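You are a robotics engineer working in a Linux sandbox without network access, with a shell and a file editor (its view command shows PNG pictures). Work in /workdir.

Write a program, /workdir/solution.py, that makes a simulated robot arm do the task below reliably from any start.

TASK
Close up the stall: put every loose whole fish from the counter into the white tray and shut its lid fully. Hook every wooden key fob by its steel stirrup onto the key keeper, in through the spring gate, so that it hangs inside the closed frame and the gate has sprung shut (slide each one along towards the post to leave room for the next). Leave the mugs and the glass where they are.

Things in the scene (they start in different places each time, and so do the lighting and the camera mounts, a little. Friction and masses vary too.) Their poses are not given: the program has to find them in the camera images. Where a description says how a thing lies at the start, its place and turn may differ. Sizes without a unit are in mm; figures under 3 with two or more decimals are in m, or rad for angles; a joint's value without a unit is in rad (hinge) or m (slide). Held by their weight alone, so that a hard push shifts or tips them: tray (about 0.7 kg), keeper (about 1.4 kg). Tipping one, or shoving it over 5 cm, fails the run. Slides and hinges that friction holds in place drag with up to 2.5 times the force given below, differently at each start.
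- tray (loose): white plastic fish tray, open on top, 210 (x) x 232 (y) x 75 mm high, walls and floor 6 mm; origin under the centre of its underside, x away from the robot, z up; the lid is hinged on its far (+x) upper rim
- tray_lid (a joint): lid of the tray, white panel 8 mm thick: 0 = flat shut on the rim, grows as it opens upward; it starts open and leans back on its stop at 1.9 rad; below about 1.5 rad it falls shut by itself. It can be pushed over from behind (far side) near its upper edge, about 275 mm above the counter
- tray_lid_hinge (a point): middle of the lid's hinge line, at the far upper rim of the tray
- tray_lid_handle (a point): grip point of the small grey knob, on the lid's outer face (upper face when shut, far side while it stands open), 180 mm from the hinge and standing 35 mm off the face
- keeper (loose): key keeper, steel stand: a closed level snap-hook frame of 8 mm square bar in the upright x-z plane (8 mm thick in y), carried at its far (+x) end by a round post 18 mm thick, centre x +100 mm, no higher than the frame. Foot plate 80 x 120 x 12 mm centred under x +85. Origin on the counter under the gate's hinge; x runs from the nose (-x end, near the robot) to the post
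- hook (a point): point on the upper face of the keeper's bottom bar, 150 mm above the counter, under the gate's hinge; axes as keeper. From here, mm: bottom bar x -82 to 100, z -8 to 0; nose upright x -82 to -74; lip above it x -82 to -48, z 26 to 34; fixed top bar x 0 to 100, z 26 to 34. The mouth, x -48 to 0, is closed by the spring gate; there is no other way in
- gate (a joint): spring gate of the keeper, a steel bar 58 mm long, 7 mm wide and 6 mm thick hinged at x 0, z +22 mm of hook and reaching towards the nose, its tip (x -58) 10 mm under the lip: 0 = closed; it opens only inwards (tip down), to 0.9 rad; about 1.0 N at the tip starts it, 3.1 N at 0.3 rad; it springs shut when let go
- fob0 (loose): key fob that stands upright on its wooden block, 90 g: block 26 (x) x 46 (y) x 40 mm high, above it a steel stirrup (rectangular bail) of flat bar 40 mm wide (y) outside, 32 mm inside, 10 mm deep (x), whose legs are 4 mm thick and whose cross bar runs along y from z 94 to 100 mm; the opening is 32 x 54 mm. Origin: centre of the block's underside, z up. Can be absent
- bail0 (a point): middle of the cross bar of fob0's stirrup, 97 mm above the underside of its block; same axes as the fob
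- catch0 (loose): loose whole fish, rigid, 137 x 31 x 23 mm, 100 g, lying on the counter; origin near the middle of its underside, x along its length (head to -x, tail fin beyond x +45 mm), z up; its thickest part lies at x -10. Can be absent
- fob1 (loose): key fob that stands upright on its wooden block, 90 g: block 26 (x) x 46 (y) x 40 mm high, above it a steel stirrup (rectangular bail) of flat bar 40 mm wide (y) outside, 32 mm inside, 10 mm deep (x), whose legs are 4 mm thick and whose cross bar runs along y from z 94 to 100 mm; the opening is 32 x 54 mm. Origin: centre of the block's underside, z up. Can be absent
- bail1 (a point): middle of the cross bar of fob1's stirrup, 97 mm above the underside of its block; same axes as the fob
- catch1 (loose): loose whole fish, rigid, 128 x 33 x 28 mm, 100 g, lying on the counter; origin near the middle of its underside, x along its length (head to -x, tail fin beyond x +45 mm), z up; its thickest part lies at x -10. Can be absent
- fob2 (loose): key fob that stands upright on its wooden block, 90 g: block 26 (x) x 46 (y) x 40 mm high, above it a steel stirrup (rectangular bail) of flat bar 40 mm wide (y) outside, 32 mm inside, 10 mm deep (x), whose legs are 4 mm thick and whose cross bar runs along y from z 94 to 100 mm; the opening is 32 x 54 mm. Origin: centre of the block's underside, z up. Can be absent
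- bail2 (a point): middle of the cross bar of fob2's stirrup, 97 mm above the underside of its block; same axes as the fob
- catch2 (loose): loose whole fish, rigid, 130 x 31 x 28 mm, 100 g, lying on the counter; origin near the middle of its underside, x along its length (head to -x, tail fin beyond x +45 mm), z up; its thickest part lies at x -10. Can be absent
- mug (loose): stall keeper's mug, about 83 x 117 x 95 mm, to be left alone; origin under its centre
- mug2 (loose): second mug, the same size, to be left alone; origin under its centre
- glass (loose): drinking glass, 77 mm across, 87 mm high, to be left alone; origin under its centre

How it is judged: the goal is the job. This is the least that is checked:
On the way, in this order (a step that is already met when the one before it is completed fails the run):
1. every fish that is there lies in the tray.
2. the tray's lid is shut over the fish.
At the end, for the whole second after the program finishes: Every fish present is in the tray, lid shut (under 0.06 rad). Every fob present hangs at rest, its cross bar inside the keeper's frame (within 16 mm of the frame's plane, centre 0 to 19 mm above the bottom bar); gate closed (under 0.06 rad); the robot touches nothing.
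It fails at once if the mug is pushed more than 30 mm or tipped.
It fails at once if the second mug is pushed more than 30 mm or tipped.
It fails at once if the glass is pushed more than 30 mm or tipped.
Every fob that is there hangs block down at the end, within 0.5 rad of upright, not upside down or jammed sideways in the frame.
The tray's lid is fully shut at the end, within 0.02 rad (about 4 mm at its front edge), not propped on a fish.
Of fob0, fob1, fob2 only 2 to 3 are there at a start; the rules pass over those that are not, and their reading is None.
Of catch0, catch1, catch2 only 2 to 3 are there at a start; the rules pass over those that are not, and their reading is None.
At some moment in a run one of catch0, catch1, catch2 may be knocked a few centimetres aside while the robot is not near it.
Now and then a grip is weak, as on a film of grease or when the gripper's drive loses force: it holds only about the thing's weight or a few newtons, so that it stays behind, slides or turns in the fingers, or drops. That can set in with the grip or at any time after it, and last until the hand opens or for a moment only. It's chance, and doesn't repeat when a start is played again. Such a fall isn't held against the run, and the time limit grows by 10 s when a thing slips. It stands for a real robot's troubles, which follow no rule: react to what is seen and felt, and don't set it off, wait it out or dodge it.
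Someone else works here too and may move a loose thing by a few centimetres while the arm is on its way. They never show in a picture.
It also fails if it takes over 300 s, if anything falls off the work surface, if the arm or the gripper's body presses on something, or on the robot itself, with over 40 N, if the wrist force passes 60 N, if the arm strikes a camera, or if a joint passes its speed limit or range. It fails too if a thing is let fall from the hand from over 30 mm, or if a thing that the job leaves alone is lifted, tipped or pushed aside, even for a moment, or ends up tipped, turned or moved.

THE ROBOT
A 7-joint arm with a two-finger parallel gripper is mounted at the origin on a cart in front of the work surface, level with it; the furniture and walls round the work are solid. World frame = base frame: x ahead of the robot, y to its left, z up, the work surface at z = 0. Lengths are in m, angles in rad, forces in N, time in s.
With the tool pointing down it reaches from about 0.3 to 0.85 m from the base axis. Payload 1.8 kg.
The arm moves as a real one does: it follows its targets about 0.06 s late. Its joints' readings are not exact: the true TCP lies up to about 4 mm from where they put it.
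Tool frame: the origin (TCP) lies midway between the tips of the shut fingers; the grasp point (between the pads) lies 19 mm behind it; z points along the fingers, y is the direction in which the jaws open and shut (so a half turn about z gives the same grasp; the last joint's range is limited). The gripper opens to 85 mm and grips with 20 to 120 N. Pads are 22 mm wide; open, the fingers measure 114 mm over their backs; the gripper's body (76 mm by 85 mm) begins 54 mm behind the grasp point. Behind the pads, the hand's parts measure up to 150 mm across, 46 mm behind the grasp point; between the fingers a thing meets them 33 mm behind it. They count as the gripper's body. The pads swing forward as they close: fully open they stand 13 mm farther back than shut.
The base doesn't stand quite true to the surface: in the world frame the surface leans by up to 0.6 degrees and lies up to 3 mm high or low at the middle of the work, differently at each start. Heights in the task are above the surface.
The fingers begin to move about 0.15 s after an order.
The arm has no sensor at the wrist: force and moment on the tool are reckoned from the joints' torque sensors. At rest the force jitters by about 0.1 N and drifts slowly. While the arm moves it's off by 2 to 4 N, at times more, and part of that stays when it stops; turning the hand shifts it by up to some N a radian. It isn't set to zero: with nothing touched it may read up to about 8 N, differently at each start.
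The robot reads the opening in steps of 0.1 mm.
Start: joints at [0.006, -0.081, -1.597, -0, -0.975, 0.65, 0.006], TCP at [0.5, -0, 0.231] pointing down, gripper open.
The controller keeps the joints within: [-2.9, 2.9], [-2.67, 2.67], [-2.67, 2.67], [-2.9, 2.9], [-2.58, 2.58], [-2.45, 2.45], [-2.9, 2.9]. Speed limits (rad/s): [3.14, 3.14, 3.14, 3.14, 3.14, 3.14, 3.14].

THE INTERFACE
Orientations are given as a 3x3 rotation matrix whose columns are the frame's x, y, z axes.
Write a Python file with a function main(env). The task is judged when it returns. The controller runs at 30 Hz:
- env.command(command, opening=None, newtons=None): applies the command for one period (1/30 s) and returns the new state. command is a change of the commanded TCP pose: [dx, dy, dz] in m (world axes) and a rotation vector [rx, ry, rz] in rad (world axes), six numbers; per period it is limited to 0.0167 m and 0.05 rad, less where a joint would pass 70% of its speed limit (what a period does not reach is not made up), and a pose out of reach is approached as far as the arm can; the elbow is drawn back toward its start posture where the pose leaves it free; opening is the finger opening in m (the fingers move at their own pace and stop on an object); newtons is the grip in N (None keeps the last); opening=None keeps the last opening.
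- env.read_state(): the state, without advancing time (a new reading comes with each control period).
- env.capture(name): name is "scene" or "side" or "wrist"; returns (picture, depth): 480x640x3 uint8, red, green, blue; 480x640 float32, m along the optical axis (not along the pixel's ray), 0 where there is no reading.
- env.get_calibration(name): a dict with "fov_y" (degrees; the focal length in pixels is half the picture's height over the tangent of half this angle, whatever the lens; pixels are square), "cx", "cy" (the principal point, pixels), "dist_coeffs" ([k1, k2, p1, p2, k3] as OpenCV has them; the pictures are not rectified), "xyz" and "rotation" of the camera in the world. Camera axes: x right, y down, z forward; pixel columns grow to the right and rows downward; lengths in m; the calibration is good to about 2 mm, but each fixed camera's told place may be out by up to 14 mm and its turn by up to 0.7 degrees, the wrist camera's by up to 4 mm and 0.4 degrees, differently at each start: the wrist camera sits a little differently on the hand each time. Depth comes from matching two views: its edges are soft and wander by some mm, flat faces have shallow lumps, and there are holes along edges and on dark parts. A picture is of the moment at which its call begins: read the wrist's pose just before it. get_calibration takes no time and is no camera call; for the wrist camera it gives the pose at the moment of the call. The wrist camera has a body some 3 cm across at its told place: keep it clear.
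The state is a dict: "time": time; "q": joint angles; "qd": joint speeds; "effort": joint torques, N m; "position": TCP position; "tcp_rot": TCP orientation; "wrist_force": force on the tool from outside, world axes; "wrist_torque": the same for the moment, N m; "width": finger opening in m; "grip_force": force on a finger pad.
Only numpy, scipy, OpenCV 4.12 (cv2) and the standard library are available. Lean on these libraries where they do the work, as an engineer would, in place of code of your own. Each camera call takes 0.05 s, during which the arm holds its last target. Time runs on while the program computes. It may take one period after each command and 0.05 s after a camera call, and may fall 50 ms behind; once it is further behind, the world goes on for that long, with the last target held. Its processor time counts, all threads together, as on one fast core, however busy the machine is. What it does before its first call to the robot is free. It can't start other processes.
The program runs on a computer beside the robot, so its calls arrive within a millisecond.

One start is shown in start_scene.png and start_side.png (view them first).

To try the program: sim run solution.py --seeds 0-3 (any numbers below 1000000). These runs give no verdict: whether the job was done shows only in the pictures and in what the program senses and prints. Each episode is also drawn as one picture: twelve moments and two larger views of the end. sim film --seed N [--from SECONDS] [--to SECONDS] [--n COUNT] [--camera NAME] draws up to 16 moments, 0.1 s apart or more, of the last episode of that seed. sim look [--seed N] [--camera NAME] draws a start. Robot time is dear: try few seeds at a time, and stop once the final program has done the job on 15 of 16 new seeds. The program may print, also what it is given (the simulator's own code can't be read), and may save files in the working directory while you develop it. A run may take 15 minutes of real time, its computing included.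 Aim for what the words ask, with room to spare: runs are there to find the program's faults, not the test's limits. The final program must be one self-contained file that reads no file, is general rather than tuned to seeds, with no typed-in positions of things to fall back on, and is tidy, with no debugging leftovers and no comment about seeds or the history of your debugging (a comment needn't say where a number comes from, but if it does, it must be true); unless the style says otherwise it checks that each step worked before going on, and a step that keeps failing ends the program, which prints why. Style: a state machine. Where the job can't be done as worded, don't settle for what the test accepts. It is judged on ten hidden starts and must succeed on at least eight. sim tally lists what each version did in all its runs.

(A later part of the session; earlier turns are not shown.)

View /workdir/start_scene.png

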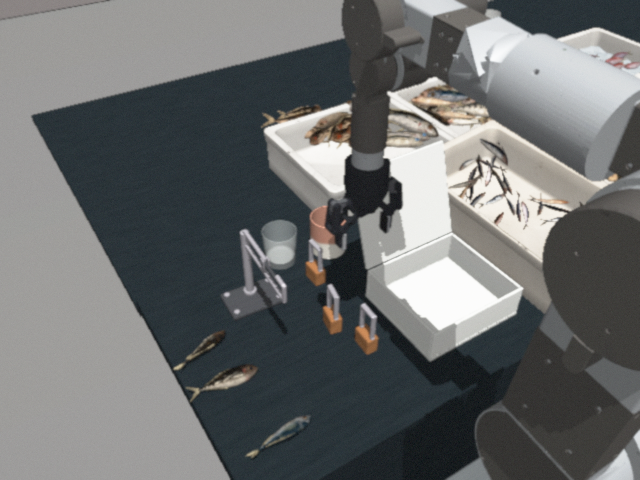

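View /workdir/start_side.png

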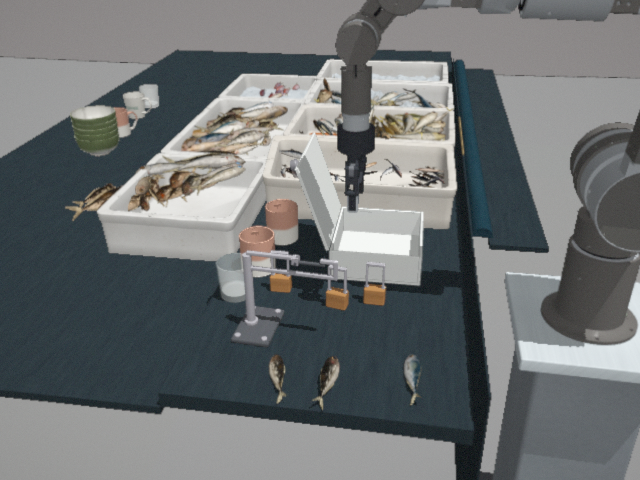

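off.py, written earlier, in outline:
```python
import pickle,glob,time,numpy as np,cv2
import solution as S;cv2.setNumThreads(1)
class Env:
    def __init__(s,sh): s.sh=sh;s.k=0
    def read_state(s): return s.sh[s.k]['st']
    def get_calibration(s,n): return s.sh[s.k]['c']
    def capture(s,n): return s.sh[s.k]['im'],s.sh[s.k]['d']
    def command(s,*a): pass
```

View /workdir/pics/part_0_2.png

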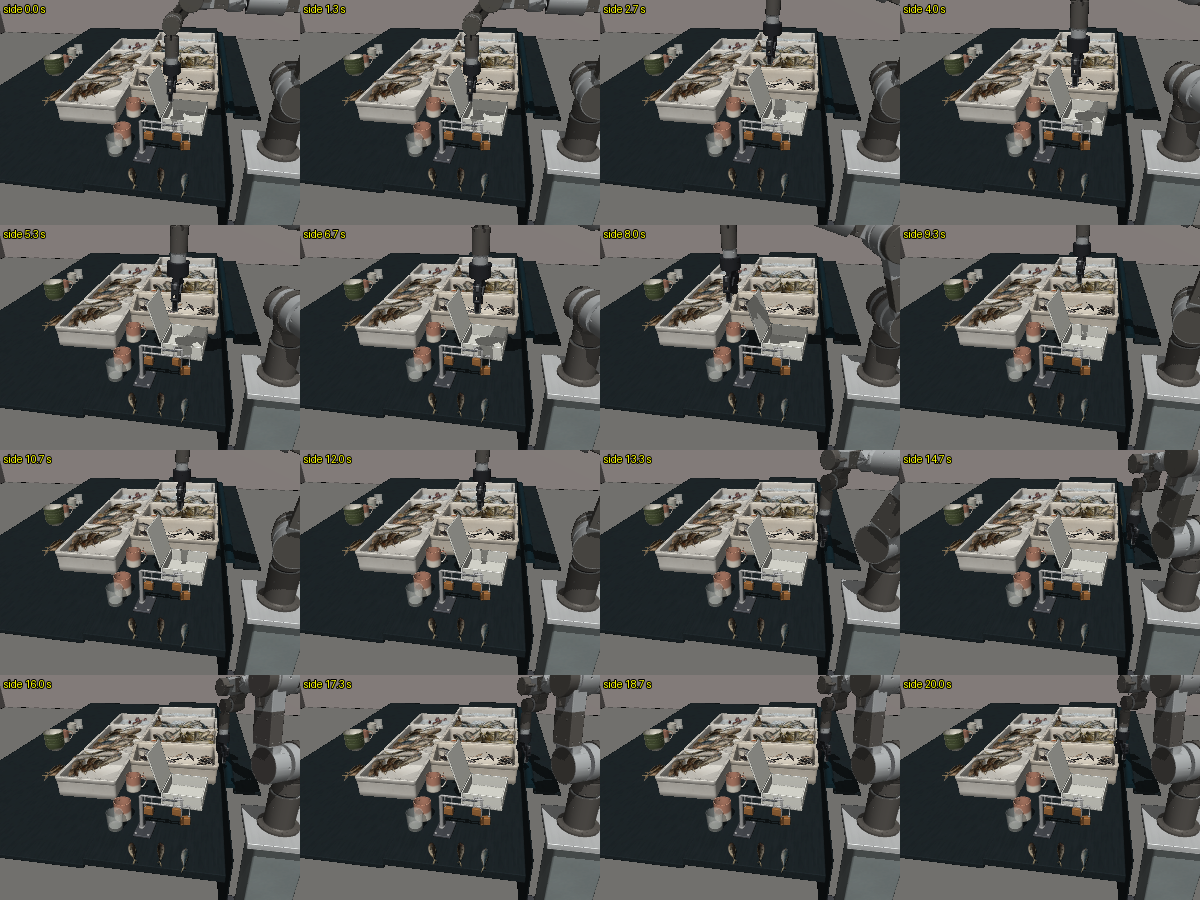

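```bash
cd /workdir; cat > part.py <<'E'
import pickle,numpy as np
u=pickle._Unpickler(open('d/r_36657.pkl','rb'))
try:u.load()
except Exception as e:pass
SH=[v for v in u.memo.values() if isinstance(v,dict) and 'im' in v and 'off' in v]
E
python3 -c "
from part import *
np.set_printoptions(precision=4,suppress=True,linewidth=200)
for i,s in enumerate(SH):print(i,round(s['st']['time'],1),s['state'],s['st']['position'],s['st']['q'],s['off'],s['level'][1])
import cv2
cv2.imwrite('a.png',np.vstack([np.hstack([s['im'][...,::-1] for s in SH[i:i+4]]) for i in range(11,27,4)]))
"
cat > prof.py <<'E'
import cProfile,pstats
from off import *
e=Env(pickle.load(open('d/ex2_33440.pkl','rb')));j=S.Job(e);sc=j.scene
def f():
    for e.k in range(3): sc.add(j.camera.look())
    sc.find_edges();sc.tray=S.find_tray(sc.points);sc.keeper=S.find_keeper(sc.points[~sc.on_lid(sc.points)]);sc.loose_fish();sc.free_space()
cProfile.run('f()','p.out');pstats.Stats('p.out').sort_stats('tottime').print_stats(14)
E
OPENBLAS_NUM_THREADS=1 python3 prof.py
```

View /workdir/a.png

```text
0 1.5 calibrate [0.4936 0.0006 0.222 ] [ 0.0063 -0.0756 -1.6092  0.0014 -0.9773  0.6504  0.0062] [0. 0. 0.] [0. 0. 0.]
1 1.6 calibrate [0.4935 0.0006 0.222 ] [ 0.0063 -0.0756 -1.6093  0.0014 -0.9773  0.6504  0.0062] [-0.5093  0.364  -1.0574] [0. 0. 0.]
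2 5.2 calibrate [0.4567 0.2093 0.3895] [ 0.4449 -0.078  -1.2859 -0.0108 -1.0261  0.89    0.4416] [-0.5238  0.3666 -1.0184] [0. 0. 0.]
3 5.2 calibrate [0.4567 0.2093 0.3895] [ 0.4449 -0.078  -1.2859 -0.0108 -1.026   0.89    0.4416] [-0.4545  0.4102 -1.069 ] [0. 0. 0.]
4 6.0 calibrate [0.4511 0.2095 0.3806] [ 0.4409 -0.0808 -1.3045 -0.     -1.0294  0.8859  0.4423] [-0.4601  0.5419 -1.0311] [0. 0. 0.]
5 6.6 survey [0.4472 0.2106 0.3833] [ 0.4459 -0.0925 -1.3094  0.0006 -1.0344  0.8828  0.4451] [-0.4601  0.5419 -1.0311] [-0.001  -0.0002 -0.1529]
6 8.0 survey [0.6372 0.1301 0.382 ] [ 0.2065  0.3558 -0.8711 -0.0005 -0.8265  1.0866  0.2056] [-0.4601  0.5419 -1.0311] [-0.001  -0.0002 -0.1529]
7 9.4 survey [ 0.4676 -0.0909  0.3858] [-0.1877 -0.1478 -1.3535  0.0024 -1.0458  0.8781 -0.1861] [-0.4601  0.5419 -1.0311] [-0.001  -0.0002 -0.1529]
8 23.3 survey [ 0.4656 -0.0895  0.3832] [-0.186  -0.1422 -1.3499  0.003  -1.0637  0.8663 -0.1866] [-0.4601  0.5419 -1.0311] [-0.001  -0.0002 -0.1529]
9 24.8 survey [0.6379 0.1299 0.3816] [ 0.2058  0.3578 -0.8691 -0.0004 -0.8273  1.0853  0.2053] [-0.4601  0.5419 -1.0311] [-0.001  -0.0002 -0.1529]
10 26.1 survey [0.4477 0.2098 0.3857] [ 0.4459 -0.0986 -1.3127 -0.0017 -1.024   0.8916  0.4452] [-0.4601  0.5419 -1.0311] [-0.001  -0.0002 -0.1529]
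11 29.8 pick_fish [0.4042 0.2884 0.0915] [ 0.6285 -0.0012 -1.8062 -0.0029 -0.8655  0.4642  2.1685] [-0.4601  0.5419 -1.0311] [-0.001  -0.0002 -0.1529]
12 32.9 pick_fish [0.4067 0.2855 0.0525] [ 0.621   0.0491 -1.8397 -0.0033 -0.8286  0.4178  2.1657] [-0.4601  0.5419 -1.0311] [-0.001  -0.0002 -0.1529]
13 37.8 stow_fish [ 0.4052 -0.2299  0.112 ] [-0.5141 -0.1082 -1.8614  0.005  -0.921   0.4623  1.1562] [-0.4601  0.5419 -1.0311] [-0.001  -0.0002 -0.1529]
14 47.9 stow_fish [ 0.4399 -0.1889  0.2633] [-0.4027 -0.1545 -1.5977  0.0039 -1.0174  0.6749  1.2681] [-0.4601  0.5419 -1.0311] [-0.001  -0.0002 -0.1529]
15 52.3 pick_fish [0.5242 0.2736 0.0929] [ 0.4883  0.2565 -1.5354 -0.0028 -0.7842  0.5575  1.9631] [-0.4601  0.5419 -1.0311] [-0.001  -0.0002 -0.1529]
16 58.7 pick_fish [0.525  0.2672 0.0947] [ 0.2991  0.1914 -1.6229  0.2552 -0.7858  0.4954 -1.4487] [-0.4601  0.5419 -1.0311] [-0.001  -0.0002 -0.1529]
17 60.2 pick_fish [0.525  0.2658 0.093 ] [ 0.474   0.2483 -1.544  -0.0002 -0.7882  0.5524 -1.2326] [-0.4601  0.5419 -1.0311] [-0.001  -0.0002 -0.1529]
18 61.7 pick_fish [0.5258 0.2655 0.0948] [ 0.6316  0.3607 -1.4366 -0.2234 -0.8059  0.6574 -1.0322] [-0.4601  0.5419 -1.0311] [-0.001  -0.0002 -0.1529]
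19 64.7 pick_fish [0.5248 0.2698 0.0554] [ 0.6373  0.4091 -1.4592 -0.2246 -0.7778  0.6182 -1.009 ] [-0.4601  0.5419 -1.0311] [-0.001  -0.0002 -0.1529]
20 70.6 stow_fish [ 0.4048 -0.2217  0.114 ] [-0.265  -0.1898 -1.9641 -0.2501 -0.9456  0.3789 -1.6888] [-0.4601  0.5419 -1.0311] [-0.001  -0.0002 -0.1529]
21 82.5 stow_fish [ 0.4375 -0.1886  0.2651] [-0.4058 -0.1588 -1.5968  0.0057 -1.0254  0.6732  1.2567] [-0.4601  0.5419 -1.0311] [-0.001  -0.0002 -0.1529]
22 86.5 pick_fish [0.6181 0.296  0.0938] [ 0.4524  0.5092 -1.235  -0.0022 -0.6972  0.6915  1.6671] [-0.4601  0.5419 -1.0311] [-0.001  -0.0002 -0.1529]
23 88.1 pick_fish [0.6242 0.2821 0.0969] [ 0.2789  0.5222 -1.2257  0.2504 -0.7105  0.7068  1.4154] [-0.4601  0.5419 -1.0311] [-0.001  -0.0002 -0.1529]
24 89.6 pick_fish [0.6266 0.2747 0.0973] [ 0.145   0.681  -1.0687  0.4522 -0.7381  0.8661  1.1072] [-0.4601  0.5419 -1.0311] [-0.001  -0.0002 -0.1529]
25 91.1 pick_fish [0.6313 0.267  0.0961] [ 0.4039  0.5127 -1.2241  0.0011 -0.7092  0.6898  1.35  ] [-0.4601  0.5419 -1.0311] [-0.001  -0.0002 -0.1529]
26 95.0 survey [0.4471 0.2097 0.3854] [ 0.446  -0.0944 -1.3074 -0.0013 -1.0342  0.8856  0.4457] [-0.4601  0.5419 -1.0311] [-0.001  -0.0002 -0.1529]
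27 96.5 survey [0.6373 0.1294 0.3818] [ 0.2059  0.3547 -0.8732 -0.0013 -0.8245  1.0873  0.2052] [-0.4601  0.5419 -1.0311] [-0.001  -0.0002 -0.1529]
28 98.0 survey [ 0.4677 -0.0906  0.386 ] [-0.1876 -0.1485 -1.3539  0.0031 -1.0447  0.8789 -0.1862] [-0.4601  0.5419 -1.0311] [-0.001  -0.0002 -0.1529]
29 105.0 pick_fish [0.6165 0.2884 0.0909] [ 0.4434  0.5048 -1.2458 -0.002  -0.7004  0.6879  1.6064] [-0.4601  0.5419 -1.0311] [-0.001  -0.0002 -0.1529]
30 108.0 pick_fish [0.6201 0.2907 0.0538] [ 0.4436  0.5512 -1.259  -0.0012 -0.6836  0.6415  1.6365] [-0.4601  0.5419 -1.0311] [-0.001  -0.0002 -0.1529]
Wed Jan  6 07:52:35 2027    p.out

         16732 function calls (16724 primitive calls) in 0.953 seconds

   Ordered by: internal time
   List reduced from 273 to 14 due to restriction <14>

   ncalls  tottime  percall  cumtime  percall filename:lineno(function)
       61    0.389    0.006    0.389    0.006 {min}
      111    0.074    0.001    0.074    0.001 /workdir/solution.py:87(inward)
       62    0.070    0.001    0.070    0.001 {distanceTransform}
      733    0.064    0.000    0.064    0.000 {method 'reduce' of 'numpy.ufunc' objects}
        3    0.062    0.021    0.125    0.042 /workdir/solution.py:288(look)
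       18    0.039    0.002    0.085    0.005 /workdir/solution.py:117(within)
        3    0.031    0.010    0.149    0.050 /workdir/solution.py:587(add)
      139    0.018    0.000    0.018    0.000 /workdir/solution.py:84(outward)
       12    0.015    0.001    0.015    0.001 {built-in method scipy.ndimage._nd_image.binary_erosion}
       22    0.013    0.001    0.013    0.001 {method 'argsort' of 'numpy.ndarray' objects}
        3    0.012    0.004    0.028    0.009 /workdir/solution.py:316(covers)
        1    0.011    0.011    0.049    0.049 /workdir/solution.py:465(find_fish)
       18    0.009    0.001    0.015    0.001 /workdir/solution.py:330(cells)
```

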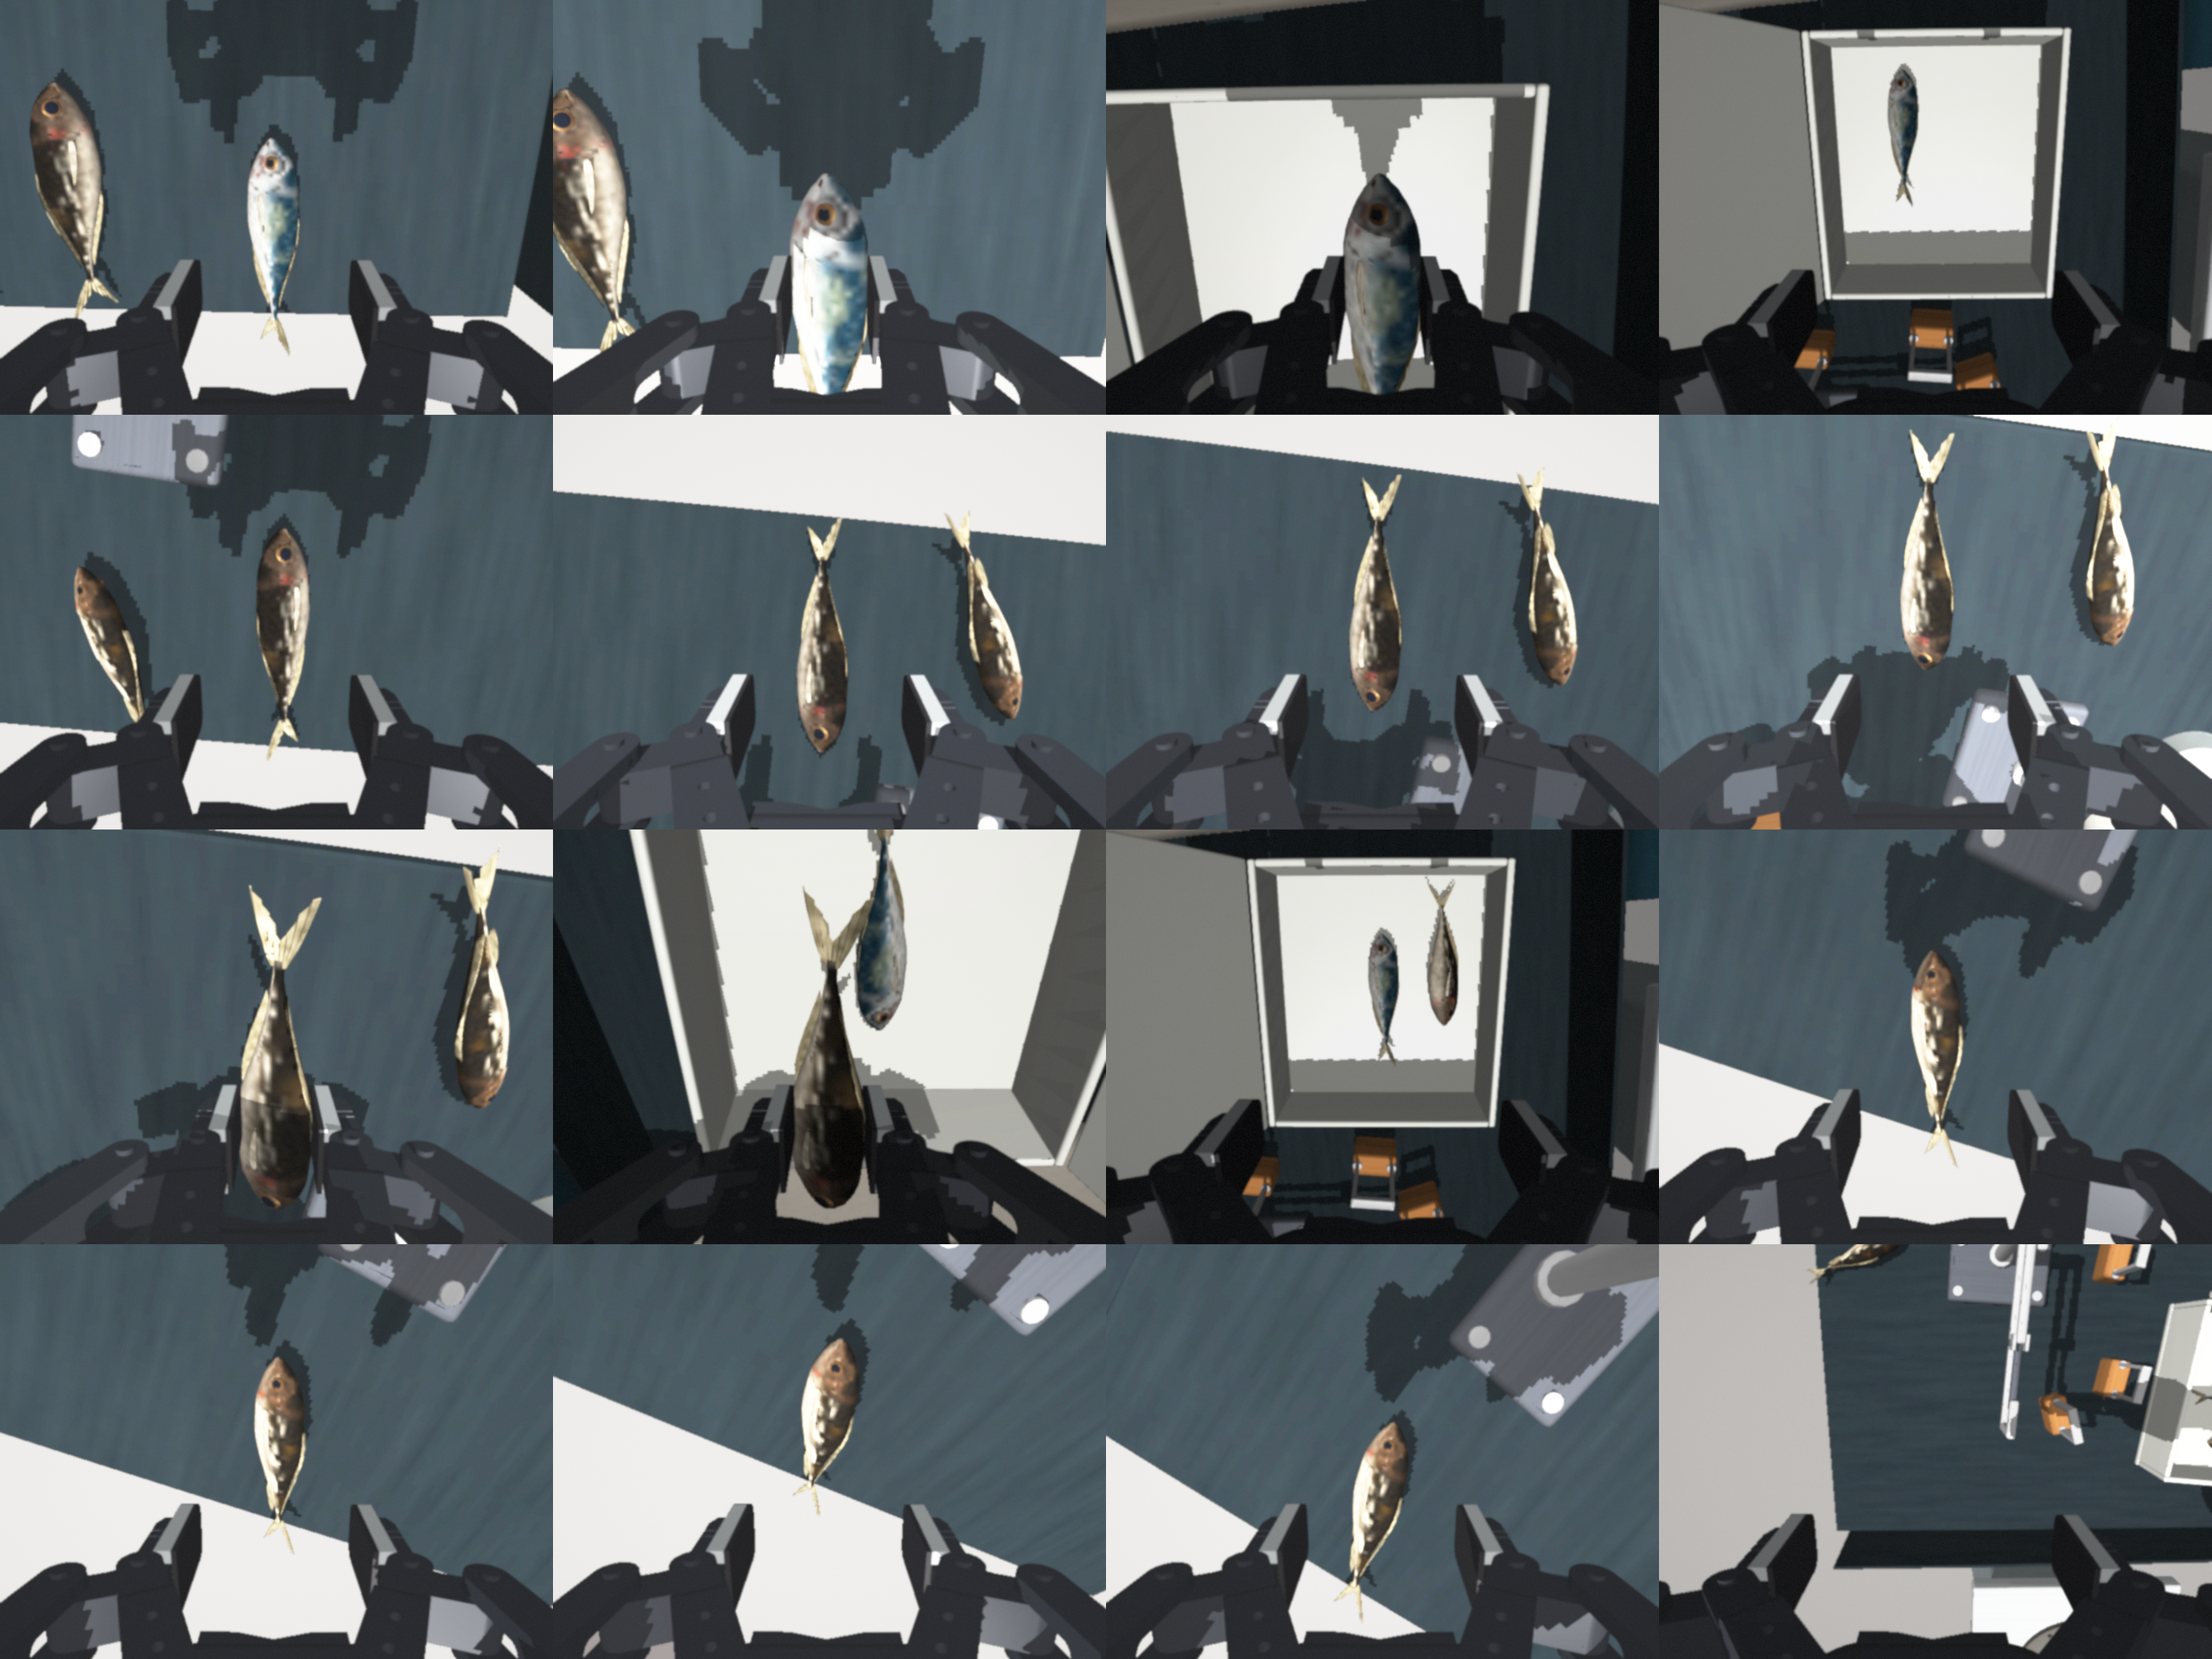

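```bash
cd /workdir; cat >> off.py <<'E'
def replay(SH):
    e=Env(SH);j=S.Job(e)
    def at(k):
        e.k=k;s=SH[k];j.arm.level=S.Pose(*s['level']);j.camera.offset=s['off']
        if s['keeper']: j.scene.keeper=S.Pose(*s['keeper'])
        if s['tray']: j.scene.tray=S.Pose(*s['tray'])
        return j.camera.look()
    return j,at
E
python3 -c "
from part import *
from off import *
j,at=replay(SH);V=[]
for k in (15,16,22,24):
  v=at(k);j.scene.clear();j.scene.add(v);P=j.scene.points;T=j.arm.pose().inward(P);m=(P[:,2]>35)&(abs(T[:,0])<120)&(abs(T[:,1])<100);print(k,m.sum(),T[m][::max(1,m.sum()//8)])
  d=SH[k]['d'];im=cv2.applyColorMap(np.clip((d-.06)/.22*255,0,255).astype('u1'),cv2.COLORMAP_TURBO);im[d==0]=0
  L=v.eye.inward(P[m]);px=(L[:,:2]/L[:,2:]*j.camera.focal+j.camera.centre).astype(int).clip(0,(639,479));im[px[:,1],px[:,0]]=255;V.append(im)
cv2.imwrite('a.png',cv2.resize(np.vstack([np.hstack(V[:2]),np.hstack(V[2:])]),None,fx=1.5,fy=1.5,interpolation=0))
"
```

View /workdir/a.png

```text
15 2 [[-37.2   36.57  16.03]
 [-28.05  23.01 -29.76]]
16 6 [[-33.2   67.14  46.71]
 [-32.7   66.53  44.83]
 [-32.54  66.13  43.6 ]
 [ -8.07 -44.09  21.94]
 [-46.48  66.   -16.88]
 [-22.18 -16.78 -37.09]]
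22 1 [[-19.48 -12.26 -40.64]]
24 2 [[-27.31 -79.29   5.49]
 [-15.07  10.36 -45.81]]
```

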